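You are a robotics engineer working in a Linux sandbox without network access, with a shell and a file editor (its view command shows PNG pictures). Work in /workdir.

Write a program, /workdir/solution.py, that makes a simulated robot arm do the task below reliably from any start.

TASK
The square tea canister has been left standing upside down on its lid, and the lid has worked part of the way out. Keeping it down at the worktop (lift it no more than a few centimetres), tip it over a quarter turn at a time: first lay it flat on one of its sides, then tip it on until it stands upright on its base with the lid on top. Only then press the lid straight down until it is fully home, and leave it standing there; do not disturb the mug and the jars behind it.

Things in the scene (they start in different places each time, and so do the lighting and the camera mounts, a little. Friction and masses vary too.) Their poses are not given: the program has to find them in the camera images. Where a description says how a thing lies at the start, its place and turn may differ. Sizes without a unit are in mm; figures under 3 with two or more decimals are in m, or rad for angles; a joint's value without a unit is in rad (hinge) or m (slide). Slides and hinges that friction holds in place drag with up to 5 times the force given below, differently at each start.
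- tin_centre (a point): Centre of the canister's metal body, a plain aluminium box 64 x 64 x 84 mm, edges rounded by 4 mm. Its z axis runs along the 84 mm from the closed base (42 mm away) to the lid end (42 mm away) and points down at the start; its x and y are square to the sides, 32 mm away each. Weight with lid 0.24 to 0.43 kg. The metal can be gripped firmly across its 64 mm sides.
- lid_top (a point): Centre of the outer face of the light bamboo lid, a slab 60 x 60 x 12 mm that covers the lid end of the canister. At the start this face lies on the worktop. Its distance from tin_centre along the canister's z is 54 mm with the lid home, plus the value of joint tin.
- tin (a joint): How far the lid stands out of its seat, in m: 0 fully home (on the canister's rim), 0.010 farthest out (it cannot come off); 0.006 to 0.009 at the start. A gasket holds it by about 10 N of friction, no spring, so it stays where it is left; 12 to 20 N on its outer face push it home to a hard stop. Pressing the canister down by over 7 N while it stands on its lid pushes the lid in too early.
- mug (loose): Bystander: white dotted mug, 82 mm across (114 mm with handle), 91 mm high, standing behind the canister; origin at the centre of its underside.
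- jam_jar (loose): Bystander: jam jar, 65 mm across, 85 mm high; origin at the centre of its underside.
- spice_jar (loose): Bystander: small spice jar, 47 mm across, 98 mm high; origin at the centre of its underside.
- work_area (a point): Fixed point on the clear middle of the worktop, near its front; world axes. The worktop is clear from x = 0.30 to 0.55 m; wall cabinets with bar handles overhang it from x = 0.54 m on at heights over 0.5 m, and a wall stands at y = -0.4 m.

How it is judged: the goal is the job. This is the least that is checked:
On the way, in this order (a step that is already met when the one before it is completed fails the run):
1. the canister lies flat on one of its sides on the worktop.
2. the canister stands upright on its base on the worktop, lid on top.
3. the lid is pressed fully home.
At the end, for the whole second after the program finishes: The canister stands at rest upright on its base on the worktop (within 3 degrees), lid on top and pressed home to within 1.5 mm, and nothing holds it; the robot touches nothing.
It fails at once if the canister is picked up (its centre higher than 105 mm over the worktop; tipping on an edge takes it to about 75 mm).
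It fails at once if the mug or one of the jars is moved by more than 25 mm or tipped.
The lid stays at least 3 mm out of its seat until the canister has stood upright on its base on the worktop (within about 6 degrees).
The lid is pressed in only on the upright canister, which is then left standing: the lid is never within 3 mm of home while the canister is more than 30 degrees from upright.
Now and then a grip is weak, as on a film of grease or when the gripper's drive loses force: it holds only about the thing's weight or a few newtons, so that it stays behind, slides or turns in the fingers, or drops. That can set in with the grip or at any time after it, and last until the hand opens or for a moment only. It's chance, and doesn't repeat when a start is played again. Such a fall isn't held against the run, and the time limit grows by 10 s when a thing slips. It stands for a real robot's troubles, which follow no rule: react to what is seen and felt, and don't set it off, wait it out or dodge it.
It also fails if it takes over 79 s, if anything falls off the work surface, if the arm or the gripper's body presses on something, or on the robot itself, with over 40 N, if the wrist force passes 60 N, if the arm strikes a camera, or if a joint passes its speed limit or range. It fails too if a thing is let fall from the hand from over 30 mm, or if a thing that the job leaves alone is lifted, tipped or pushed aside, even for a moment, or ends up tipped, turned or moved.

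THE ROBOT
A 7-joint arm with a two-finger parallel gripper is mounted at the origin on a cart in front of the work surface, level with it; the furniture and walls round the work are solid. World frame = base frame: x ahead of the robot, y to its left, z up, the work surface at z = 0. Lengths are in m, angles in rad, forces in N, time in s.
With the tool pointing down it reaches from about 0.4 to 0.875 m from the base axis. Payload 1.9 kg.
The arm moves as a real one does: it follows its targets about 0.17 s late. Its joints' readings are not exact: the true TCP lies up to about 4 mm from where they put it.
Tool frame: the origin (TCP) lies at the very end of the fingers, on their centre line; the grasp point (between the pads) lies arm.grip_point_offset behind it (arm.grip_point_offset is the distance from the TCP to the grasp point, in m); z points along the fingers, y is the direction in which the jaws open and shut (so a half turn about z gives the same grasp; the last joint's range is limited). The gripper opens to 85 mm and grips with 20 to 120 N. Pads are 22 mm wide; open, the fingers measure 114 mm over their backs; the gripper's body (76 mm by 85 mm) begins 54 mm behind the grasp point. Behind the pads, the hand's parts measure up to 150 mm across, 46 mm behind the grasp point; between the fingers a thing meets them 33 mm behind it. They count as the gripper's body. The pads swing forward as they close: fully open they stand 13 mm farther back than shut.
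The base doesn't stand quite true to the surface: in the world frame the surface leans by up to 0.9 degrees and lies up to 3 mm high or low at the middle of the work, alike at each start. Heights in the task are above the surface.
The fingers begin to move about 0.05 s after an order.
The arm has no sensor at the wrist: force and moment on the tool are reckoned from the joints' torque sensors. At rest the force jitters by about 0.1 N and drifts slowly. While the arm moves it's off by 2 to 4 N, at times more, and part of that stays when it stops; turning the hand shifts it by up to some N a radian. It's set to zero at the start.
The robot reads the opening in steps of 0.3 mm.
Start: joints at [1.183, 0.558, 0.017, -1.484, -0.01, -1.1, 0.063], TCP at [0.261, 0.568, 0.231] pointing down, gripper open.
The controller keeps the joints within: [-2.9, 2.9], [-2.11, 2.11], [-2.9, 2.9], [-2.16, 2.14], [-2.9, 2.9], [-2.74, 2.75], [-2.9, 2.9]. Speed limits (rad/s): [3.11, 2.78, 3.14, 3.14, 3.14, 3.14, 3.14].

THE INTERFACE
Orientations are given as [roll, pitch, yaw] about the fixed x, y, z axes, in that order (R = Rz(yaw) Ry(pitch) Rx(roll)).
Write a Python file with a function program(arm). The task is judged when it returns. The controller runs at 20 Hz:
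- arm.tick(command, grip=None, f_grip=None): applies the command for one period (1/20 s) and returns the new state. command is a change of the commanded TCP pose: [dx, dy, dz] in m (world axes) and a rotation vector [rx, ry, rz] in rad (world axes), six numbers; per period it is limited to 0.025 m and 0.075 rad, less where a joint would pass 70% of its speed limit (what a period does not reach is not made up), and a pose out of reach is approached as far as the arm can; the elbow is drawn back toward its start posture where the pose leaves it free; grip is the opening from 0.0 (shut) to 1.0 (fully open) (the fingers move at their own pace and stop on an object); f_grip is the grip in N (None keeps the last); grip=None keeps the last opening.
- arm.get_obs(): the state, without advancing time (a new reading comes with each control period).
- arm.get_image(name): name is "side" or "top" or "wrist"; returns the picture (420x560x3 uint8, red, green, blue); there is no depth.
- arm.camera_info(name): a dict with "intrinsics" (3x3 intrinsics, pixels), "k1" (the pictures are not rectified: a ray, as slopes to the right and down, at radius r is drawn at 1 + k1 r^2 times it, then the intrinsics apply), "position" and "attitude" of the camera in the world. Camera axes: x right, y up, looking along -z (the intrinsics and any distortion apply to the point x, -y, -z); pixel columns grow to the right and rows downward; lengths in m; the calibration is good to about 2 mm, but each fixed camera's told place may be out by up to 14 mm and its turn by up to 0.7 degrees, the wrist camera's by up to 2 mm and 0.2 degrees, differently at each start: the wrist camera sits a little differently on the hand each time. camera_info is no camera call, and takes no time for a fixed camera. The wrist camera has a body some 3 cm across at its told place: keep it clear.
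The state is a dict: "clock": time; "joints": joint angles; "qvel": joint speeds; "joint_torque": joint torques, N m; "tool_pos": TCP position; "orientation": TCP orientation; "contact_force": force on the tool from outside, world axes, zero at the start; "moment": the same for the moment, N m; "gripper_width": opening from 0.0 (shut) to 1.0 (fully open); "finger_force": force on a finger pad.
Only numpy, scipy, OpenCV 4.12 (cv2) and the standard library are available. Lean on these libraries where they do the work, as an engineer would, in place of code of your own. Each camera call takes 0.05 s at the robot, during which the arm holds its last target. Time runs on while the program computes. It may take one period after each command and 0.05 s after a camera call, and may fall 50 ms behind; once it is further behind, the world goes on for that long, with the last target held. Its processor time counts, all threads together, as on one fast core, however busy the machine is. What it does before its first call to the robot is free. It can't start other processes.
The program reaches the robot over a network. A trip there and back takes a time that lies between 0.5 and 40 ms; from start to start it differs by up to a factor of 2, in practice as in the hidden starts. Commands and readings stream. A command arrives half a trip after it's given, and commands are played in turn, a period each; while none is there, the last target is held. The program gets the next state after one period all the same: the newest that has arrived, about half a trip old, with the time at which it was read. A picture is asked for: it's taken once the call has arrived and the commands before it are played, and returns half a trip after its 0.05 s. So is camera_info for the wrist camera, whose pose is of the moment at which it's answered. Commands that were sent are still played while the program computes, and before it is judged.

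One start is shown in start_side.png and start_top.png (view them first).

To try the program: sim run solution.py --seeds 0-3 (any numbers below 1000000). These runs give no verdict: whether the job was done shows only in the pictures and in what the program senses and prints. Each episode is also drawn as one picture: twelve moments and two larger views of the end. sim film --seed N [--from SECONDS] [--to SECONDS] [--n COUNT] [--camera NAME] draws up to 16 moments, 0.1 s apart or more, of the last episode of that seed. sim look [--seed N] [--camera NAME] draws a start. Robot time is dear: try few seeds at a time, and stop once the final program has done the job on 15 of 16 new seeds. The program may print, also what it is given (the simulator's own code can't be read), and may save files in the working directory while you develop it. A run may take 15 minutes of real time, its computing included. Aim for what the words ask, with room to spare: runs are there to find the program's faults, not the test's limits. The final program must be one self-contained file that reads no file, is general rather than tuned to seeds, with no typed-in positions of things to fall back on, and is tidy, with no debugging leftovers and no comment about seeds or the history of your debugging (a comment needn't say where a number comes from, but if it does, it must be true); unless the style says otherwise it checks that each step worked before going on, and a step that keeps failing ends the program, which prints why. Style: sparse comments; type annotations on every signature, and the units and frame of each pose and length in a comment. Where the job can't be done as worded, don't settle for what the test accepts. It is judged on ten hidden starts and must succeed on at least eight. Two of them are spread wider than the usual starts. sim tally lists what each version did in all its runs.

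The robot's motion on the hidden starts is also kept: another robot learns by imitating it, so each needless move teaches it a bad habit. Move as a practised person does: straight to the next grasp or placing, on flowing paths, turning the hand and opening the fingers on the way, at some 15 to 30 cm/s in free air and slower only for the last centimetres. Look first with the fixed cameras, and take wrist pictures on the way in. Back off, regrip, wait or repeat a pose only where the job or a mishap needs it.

View /workdir/start_side.png

View /workdir/start_top.png

```bash
cd /workdir; ls -la; sim --help; sim run --help; sim film --help; sim look --help; nproc; python3 -V
```

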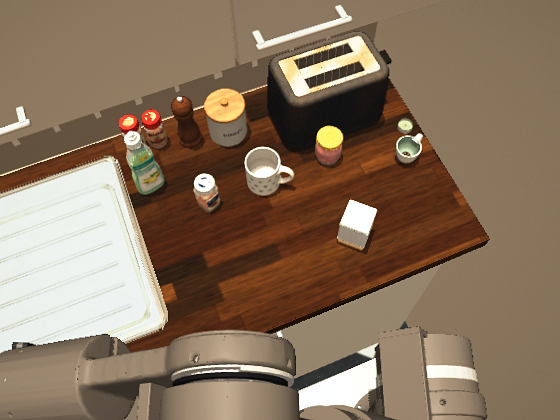

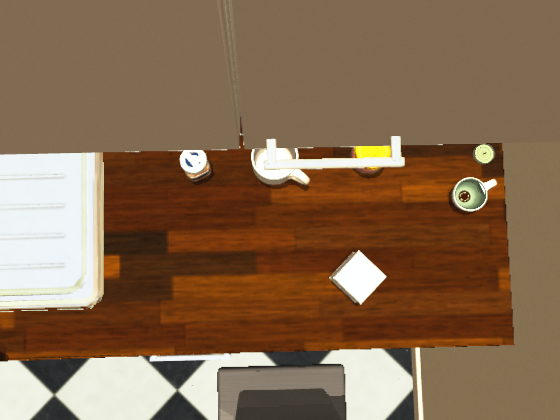

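```text
total 612
drwxr-xr-x  3 agent agent   4096 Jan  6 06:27 .
drwxr-xr-x 23 root  root    4096 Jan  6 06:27 ..
drwxr-xr-x  2 agent agent   4096 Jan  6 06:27 pics
-rw-r--r--  1 agent agent 323325 Jan  1  1970 start_side.png
-rw-r--r--  1 agent agent 286724 Jan  1  1970 start_top.png
usage: sim [-h] {run,look,film,tally} ...

positional arguments:
  {run,look,film,tally}

options:
  -h, --help            show this help message and exit
usage: sim run [-h] [--seeds SEEDS] [--film] program

positional arguments:
  program

options:
  -h, --help     show this help message and exit
  --seeds SEEDS
  --film
usage: sim film [-h] [--seed SEED] [--from START] [--to STOP] [--n N]
                [--camera CAMERA]

options:
  -h, --help       show this help message and exit
  --seed SEED
  --from START
  --to STOP
  --n N
  --camera CAMERA
usage: sim look [-h] [--seed SEED] [--camera CAMERA]

options:
  -h, --help       show this help message and exit
  --seed SEED
  --camera CAMERA
4
Python 3.13.15
```

```bash
cd /workdir; mkdir -p d; cat > probe.py <<'E'
import numpy as np, cv2, pickle, time
def program(arm):
    o=arm.get_obs(); print(o, arm.grip_point_offset, [a for a in dir(arm) if a[0]!='_'])
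    D={'obs':o}
    for n in ['side','top','wrist']:
        D[n]=(arm.get_image(n),arm.camera_info(n)); print(n,D[n][1])
    pickle.dump(D,open('d/p_%d.pkl'%int(time.time()*1000),'wb'))
E
sim run probe.py --seeds 0-7; ls d pics; sim look --seed 1
```

```text
seed 0: ran (1.49 s)
  peaks (forces smoothed over 0.04 s; joint_speed as a share of its limit): {'wrist_N': 0.02, 'joint_speed': 0.0}
  printed:
    {'clock': 0.0, 'joints': array([ 1.18317739,  0.55885729,  0.01741613, -1.4848253 , -0.01020905,
           -1.09964545,  0.06263046]), 'qvel': array([-0.0011227 , -0.00055741, -0.00110797, -0.00011517,  0.00044849,
            0.00208622,  0.00022792]), 'joint_torque': array([ 1.77784220e-01, -4.99812761e+01, -2.22579980e+00,  1.99653189e+01,
           -7.12960377e-01,  3.77157072e-02,  3.50207592e-02]), 'tool_pos': array([0.26079429, 0.56761285, 0.2304165 ]), 'orientation': array([-3.14155096e+00,  1.65125260e-03,  1.13997855e+00]), 'contact_force': array([0., 0., 0.]), 'moment': array([-0.00248499, -0.00160738, -0.00373782]), 'finger_force': 0.0, 'gripper_width': 1.000878220140515} 0.0187 ['MotionError', 'camera_info', 'get_image', 'get_obs', 'grip_point_offset', 'tick']
    side {'intrinsics': array([[589.64004215,   0.        , 279.69860814],
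           [  0.        , 589.64004215, 199.88855214],
           [  0.        ,   0.        ,   1.        ]]), 'k1': -0.08426939556094949, 'position': array([-0.05943042,  0.26153742,  1.23211991]), 'attitude': array([ 5.04052563e-01, -1.44898009e-03, -1.96915553e+00])}
    top {'intrinsics': array([[770.71410801,   0.        , 275.77900363],
           [  0.        , 770.71410801, 198.72392794],
           [  0.        ,   0.        ,   1.        ]]), 'k1': 0.053558453443035135, 'position': array([0.44025843, 0.11969772, 1.39570298]), 'attitude': array([ 0.0881077 , -0.06145123, -1.57374642])}
    wrist {'intrinsics': array([[384.6148502 ,   0.        , 279.58711552],
           [  0.        , 384.6148502 , 209.54202776],
           [  0.        ,   0.        ,   1.        ]]), 'k1': 0.03125903225400387, 'position': array([0.27535272, 0.64154477, 0.37299766]), 'attitude': array([-2.96087263e-01, -2.97259246e-04, -4.31974615e-01])}
seed 1: ran (1.49 s)
  peaks (forces smoothed over 0.04 s; joint_speed as a share of its limit): {'wrist_N': 0.02, 'joint_speed': 0.0}
  printed:
    {'clock': 0.0, 'joints': array([ 1.18319684,  0.55887512,  0.01738901, -1.48484466, -0.01020356,
           -1.09959401,  0.06259202]), 'qvel': array([-0.00094667, -0.00011036,  0.00118869,  0.00092622,  0.00059959,
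            0.00117249,  0.0005728 ]), 'joint_torque': array([ 1.82899017e-01, -4.99432172e+01, -2.20750347e+00,  2.00106238e+01,
           -6.79057953e-01,  5.23330080e-02,  3.44248585e-02]), 'tool_pos': array([0.26079684, 0.56761534, 0.23039996]), 'orientation': array([-3.14155905e+00,  1.63672934e-03,  1.14001109e+00]), 'contact_force': array([0., 0., 0.]), 'moment': array([ 0.00368851, -0.00843915,  0.00249681]), 'finger_force': 0.0, 'gripper_width': 1.000878220140515} 0.0187 ['MotionError', 'camera_info', 'get_image', 'get_obs', 'grip_point_offset', 'tick']
    side {'intrinsics': array([[589.64004215,   0.        , 279.69860814],
           [  0.        , 589.64004215, 199.88855214],
           [  0.        ,   0.        ,   1.        ]]), 'k1': -0.08426939556094949, 'position': array([-0.04167058,  0.26602272,  1.25625927]), 'attitude': array([ 0.48935827, -0.01089211, -1.9935663 ])}
    top {'intrinsics': array([[770.71410801,   0.        , 275.77900363],
           [  0.        , 770.71410801, 198.72392794],
           [  0.        ,   0.        ,   1.        ]]), 'k1': 0.053558453443035135, 'position': array([0.43016085, 0.11188163, 1.38495246]), 'attitude': array([ 0.0656112 , -0.06035313, -1.58978328])}
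    wrist {'intrinsics': array([[384.6148502 ,   0.        , 279.58711552],
           [  0.        , 384.6148502 , 209.54202776],
           [  0.        ,   0.        ,   1.        ]]), 'k1': 0.03125903225400387, 'position': array([0.2753528 , 0.6415447 , 0.37299716]), 'attitude': array([-2.96087263e-01, -2.97259246e-04, -4.31974615e-01])}
seed 2: ran (1.49 s)
  peaks (forces smoothed over 0.04 s; joint_speed as a share of its limit): {'wrist_N': 0.02, 'joint_speed': 0.0}
  printed:
    {'clock': 0.0, 'joints': array([ 1.18322301,  0.55887578,  0.01740152, -1.48482712, -0.01022471,
           -1.09957841,  0.06260498]), 'qvel': array([ 0.00083148,  0.00036993,  0.00061038, -0.00099276,  0.00045099,
            0.00055827,  0.00020069]), 'joint_torque': array([ 1.77097622e-01, -4.99781509e+01, -2.26438557e+00,  1.99649038e+01,
           -7.02533723e-01,  4.02987136e-02, -6.14600562e-03]), 'tool_pos': array([0.2607868 , 0.56763712, 0.23040595]), 'orientation': array([-3.14156928e+00,  1.60341859e-03,  1.14004436e+00]), 'contact_force': array([0., 0., 0.]), 'moment': array([ 0.00092894,  0.00484634, -0.0026395 ]), 'finger_force': 0.0, 'gripper_width': 1.000878220140515} 0.0187 ['MotionError', 'camera_info', 'get_image', 'get_obs', 'grip_point_offset', 'tick']
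    side {'intrinsics': array([[589.64004215,   0.        , 279.69860814],
           [  0.        , 589.64004215, 199.88855214],
           [  0.        ,   0.        ,   1.        ]]), 'k1': -0.08426939556094949, 'position': array([-0.03437171,  0.26585144,  1.25277707]), 'attitude': array([ 0.50600906,  0.0076814 , -1.93463865])}
    top {'intrinsics': array([[770.71410801,   0.        , 275.77900363],
           [  0.        , 770.71410801, 198.72392794],
           [  0.        ,   0.        ,   1.        ]]), 'k1': 0.053558453443035135, 'position': array([0.42337432, 0.10104135, 1.42289611]), 'attitude': array([ 0.09099879, -0.05191075, -1.60168725])}
    wrist {'intrinsics': array([[384.6148502 ,   0.        , 279.58711552],
           [  0.        , 384.6148502 , 209.54202776],
           [  0.        ,   0.        ,   1.        ]]), 'k1': 0.03125903225400387, 'position': array([0.27535551, 0.64154392, 0.37299788]), 'attitude': array([-2.96087232e-01, -2.97132857e-04, -4.31974500e-01])}
seed 3: ran (1.5 s)
  peaks (forces smoothed over 0.04 s; joint_speed as a share of its limit): {'wrist_N': 0.02, 'joint_speed': 0.0}
  printed:
    {'clock': 0.0, 'joints': array([ 1.18320415,  0.55887228,  0.0173821 , -1.48482933, -0.01017738,
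           -1.09960426,  0.06261112]), 'qvel': array([ 2.03123806e-04,  6.07511596e-04, -3.48579476e-04, -7.12484809e-04,
           -1.32216317e-04, -4.73687191e-04,  4.37101261e-05]), 'joint_torque': array([ 2.15737370e-01, -4.99618985e+01, -2.24451542e+00,  1.99301463e+01,
           -7.03523187e-01,  6.23890795e-02,  4.23679228e-02]), 'tool_pos': array([0.26079055, 0.56762149, 0.2304063 ]), 'orientation': array([-3.14153912e+00,  1.63011974e-03,  1.13998142e+00]), 'contact_force': array([0., 0., 0.]), 'moment': array([-0.00245487, -0.00341271, -0.00521862]), 'finger_force': 0.0, 'gripper_width': 1.000878220140515} 0.0187 ['MotionError', 'camera_info', 'get_image', 'get_obs', 'grip_point_offset', 'tick']
    side {'intrinsics': array([[589.64004215,   0.        , 279.69860814],
           [  0.        , 589.64004215, 199.88855214],
           [  0.        ,   0.        ,   1.        ]]), 'k1': -0.08426939556094949, 'position': array([-0.06003045,  0.26694078,  1.25080737]), 'attitude': array([ 0.50922874, -0.03506662, -1.88186959])}
    top {'intrinsics': array([[770.71410801,   0.        , 275.77900363],
           [  0.        , 770.71410801, 198.72392794],
           [  0.        ,   0.        ,   1.        ]]), 'k1': 0.053558453443035135, 'position': array([0.43770652, 0.10102226, 1.41615207]), 'attitude': array([ 0.07281346, -0.06109436, -1.58292967])}
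    wrist {'intrinsics': array([[384.6148502 ,   0.        , 279.58711552],
           [  0.        , 384.6148502 , 209.54202776],
           [  0.        ,   0.        ,   1.        ]]), 'k1': 0.03125903225400387, 'position': array([0.27535363, 0.64154445, 0.37299719]), 'attitude': array([-2.96087232e-01, -2.97132857e-04, -4.31974500e-01])}
seed 4: ran (1.5 s)
  peaks (forces smoothed over 0.04 s; joint_speed as a share of its limit): {'wrist_N': 0.02, 'joint_speed': 0.0}
  printed:
    {'clock': 0.0, 'joints': array([ 1.18320142,  0.55887593,  0.01739603, -1.48481373, -0.0101995 ,
           -1.09960558,  0.06256892]), 'qvel': array([-2.66966836e-04, -5.93430882e-04, -6.63664156e-04,  1.68731374e-04,
            3.29468707e-04,  1.76189152e-05,  4.05889916e-05]), 'joint_torque': array([ 1.90755735e-01, -5.00089522e+01, -2.25842339e+00,  1.99718833e+01,
           -7.20836672e-01,  9.04025383e-02, -1.53657799e-02]), 'tool_pos': array([0.26079408, 0.5676299 , 0.23040971]), 'orientation': array([-3.14155066e+00,  1.61860985e-03,  1.14004261e+00]), 'contact_force': array([0., 0., 0.]), 'moment': array([ 0.00969316, -0.00696203,  0.01040935]), 'finger_force': 0.0, 'gripper_width': 1.000878220140515} 0.0187 ['MotionError', 'camera_info', 'get_image', 'get_obs', 'grip_point_offset', 'tick']
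    side {'intrinsics': array([[589.64004215,   0.        , 279.69860814],
           [  0.        , 589.64004215, 199.88855214],
           [  0.        ,   0.        ,   1.        ]]), 'k1': -0.08426939556094949, 'position': array([-0.05302459,  0.26454926,  1.25704308]), 'attitude': array([ 0.51051721, -0.02114177, -1.93802109])}
    top {'intrinsics': array([[770.71410801,   0.        , 275.77900363],
           [  0.        , 770.71410801, 198.72392794],
           [  0.        ,   0.        ,   1.        ]]), 'k1': 0.053558453443035135, 'position': array([0.43400449, 0.10883426, 1.37810135]), 'attitude': array([ 0.09256923, -0.06473194, -1.60885364])}
    wrist {'intrinsics': array([[384.6148502 ,   0.        , 279.58711552],
           [  0.        , 384.6148502 , 209.54202776],
           [  0.        ,   0.        ,   1.        ]]), 'k1': 0.03125903225400387, 'position': array([0.2753518 , 0.64154502, 0.37299701]), 'attitude': array([-2.96087232e-01, -2.97132857e-04, -4.31974500e-01])}
seed 5: ran (1.5 s)
  peaks (forces smoothed over 0.04 s; joint_speed as a share of its limit): {'wrist_N': 0.02, 'joint_speed': 0.0}
  printed:
    {'clock': 0.0, 'joints': array([ 1.18320561,  0.55885531,  0.01739097, -1.48485898, -0.0101958 ,
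           -1.09963002,  0.06256303]), 'qvel': array([-0.00050936, -0.00112593,  0.00025504, -0.00013394,  0.00039839,
           -0.00125949, -0.00065734]), 'joint_torque': array([ 2.06630025e-01, -5.00181961e+01, -2.22354177e+00,  1.99126280e+01,
           -7.27704498e-01,  3.08468367e-02,  5.05520386e-02]), 'tool_pos': array([0.26078245, 0.56760264, 0.2304068 ]), 'orientation': array([-3.14155330e+00,  1.66765547e-03,  1.14004715e+00]), 'contact_force': array([0., 0., 0.]), 'moment': array([-0.00081918,  0.0021927 ,  0.00351491]), 'finger_force': 0.0, 'gripper_width': 1.000878220140515} 0.0187 ['MotionError', 'camera_info', 'get_image', 'get_obs', 'grip_point_offset', 'tick']
    side {'intrinsics': array([[589.64004215,   0.        , 279.69860814],
           [  0.        , 589.64004215, 199.88855214],
           [  0.        ,   0.        ,   1.        ]]), 'k1': -0.08426939556094949, 'position': array([-0.03509788,  0.25491521,  1.2467397 ]), 'attitude': array([ 0.48174312,  0.00397155, -1.93450529])}
    top {'intrinsics': array([[770.71410801,   0.        , 275.77900363],
           [  0.        , 770.71410801, 198.72392794],
           [  0.        ,   0.        ,   1.        ]]), 'k1': 0.053558453443035135, 'position': array([0.41087578, 0.10800494, 1.41043052]), 'attitude': array([ 0.09941417, -0.06207341, -1.5960748 ])}
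    wrist {'intrinsics': array([[384.6148502 ,   0.        , 279.58711552],
           [  0.        , 384.6148502 , 209.54202776],
           [  0.        ,   0.        ,   1.        ]]), 'k1': 0.03125903225400387, 'position': array([0.27535541, 0.64154391, 0.37299803]), 'attitude': array([-2.96087482e-01, -2.97120745e-04, -4.31974296e-01])}
seed 6: ran (1.52 s)
  peaks (forces smoothed over 0.04 s; joint_speed as a share of its limit): {'wrist_N': 0.02, 'joint_speed': 0.0}
  printed:
    {'clock': 0.0, 'joints': array([ 1.18317564,  0.55885212,  0.01739027, -1.48483767, -0.01023117,
           -1.09958177,  0.06259667]), 'qvel': array([ 1.60435806e-04, -6.87667662e-04, -4.95162026e-04,  2.57771709e-04,
            1.12791393e-04, -5.59265417e-05,  1.54588442e-04]), 'joint_torque': array([ 2.23031567e-01, -4.99451894e+01, -2.22417557e+00,  1.99721463e+01,
           -7.44521776e-01,  5.98072209e-02,  7.85284618e-03]), 'tool_pos': array([0.26081924, 0.56761643, 0.23041801]), 'orientation': array([-3.14158077e+00,  1.59304666e-03,  1.13999879e+00]), 'contact_force': array([0., 0., 0.]), 'moment': array([0.00426445, 0.00155188, 0.00197788]), 'finger_force': 0.0, 'gripper_width': 1.000878220140515} 0.0187 ['MotionError', 'camera_info', 'get_image', 'get_obs', 'grip_point_offset', 'tick']
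    side {'intrinsics': array([[589.64004215,   0.        , 279.69860814],
           [  0.        , 589.64004215, 199.88855214],
           [  0.        ,   0.        ,   1.        ]]), 'k1': -0.08426939556094949, 'position': array([-0.05992303,  0.26439532,  1.26260359]), 'attitude': array([ 0.50127256, -0.01078448, -1.90248827])}
    top {'intrinsics': array([[770.71410801,   0.        , 275.77900363],
           [  0.        , 770.71410801, 198.72392794],
           [  0.        ,   0.        ,   1.        ]]), 'k1': 0.053558453443035135, 'position': array([0.41510561, 0.09136903, 1.41728387]), 'attitude': array([ 0.08469111, -0.06060507, -1.54398416])}
    wrist {'intrinsics': array([[384.6148502 ,   0.        , 279.58711552],
           [  0.        , 384.6148502 , 209.54202776],
           [  0.        ,   0.        ,   1.        ]]), 'k1': 0.03125903225400387, 'position': array([0.27535284, 0.64154468, 0.37299697]), 'attitude': array([-2.96087322e-01, -2.97119244e-04, -4.31974496e-01])}
seed 7: ran (1.5 s)
  peaks (forces smoothed over 0.04 s; joint_speed as a share of its limit): {'wrist_N': 0.02, 'joint_speed': 0.0}
  printed:
    {'clock': 0.0, 'joints': array([ 1.18318277,  0.5588766 ,  0.01738613, -1.48486645, -0.01019934,
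           -1.09962372,  0.06259565]), 'qvel': array([ 1.35570915e-04,  4.67972235e-05,  8.76841464e-04, -8.05063455e-04,
            3.11375294e-04,  7.29697298e-04, -4.10197424e-04]), 'joint_torque': array([ 2.55877397e-01, -5.00045412e+01, -2.28747346e+00,  2.00073659e+01,
           -7.23634980e-01, -3.20153595e-03,  3.78180110e-02]), 'tool_pos': array([0.26079752, 0.56759193, 0.23039136]), 'orientation': array([-3.14156003e+00,  1.68978134e-03,  1.13998924e+00]), 'contact_force': array([0., 0., 0.]), 'moment': array([-0.0052055 ,  0.00348604,  0.00944391]), 'finger_force': 0.0, 'gripper_width': 1.000878220140515} 0.0187 ['MotionError', 'camera_info', 'get_image', 'get_obs', 'grip_point_offset', 'tick']
    side {'intrinsics': array([[589.64004215,   0.        , 279.69860814],
           [  0.        , 589.64004215, 199.88855214],
           [  0.        ,   0.        ,   1.        ]]), 'k1': -0.08426939556094949, 'position': array([-0.05958751,  0.24696768,  1.23145421]), 'attitude': array([ 0.5090603 , -0.02226576, -1.88758463])}
    top {'intrinsics': array([[770.71410801,   0.        , 275.77900363],
           [  0.        , 770.71410801, 198.72392794],
           [  0.        ,   0.        ,   1.        ]]), 'k1': 0.053558453443035135, 'position': array([0.42947191, 0.11656257, 1.38368049]), 'attitude': array([ 0.07928959, -0.08708313, -1.58377329])}
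    wrist {'intrinsics': array([[384.6148502 ,   0.        , 279.58711552],
           [  0.        , 384.6148502 , 209.54202776],
           [  0.        ,   0.        ,   1.        ]]), 'k1': 0.03125903225400387, 'position': array([0.27535165, 0.64154493, 0.37299568]), 'attitude': array([-2.96087232e-01, -2.97132857e-04, -4.31974500e-01])}
8 run
d:
p_1799216891763.pkl
p_1799216891785.pkl
p_1799216891930.pkl
p_1799216892389.pkl
p_1799216903918.pkl
p_1799216905001.pkl
p_1799216905220.pkl
p_1799216905256.pkl

pics:
picture: /workdir/pics/look_1.png
```

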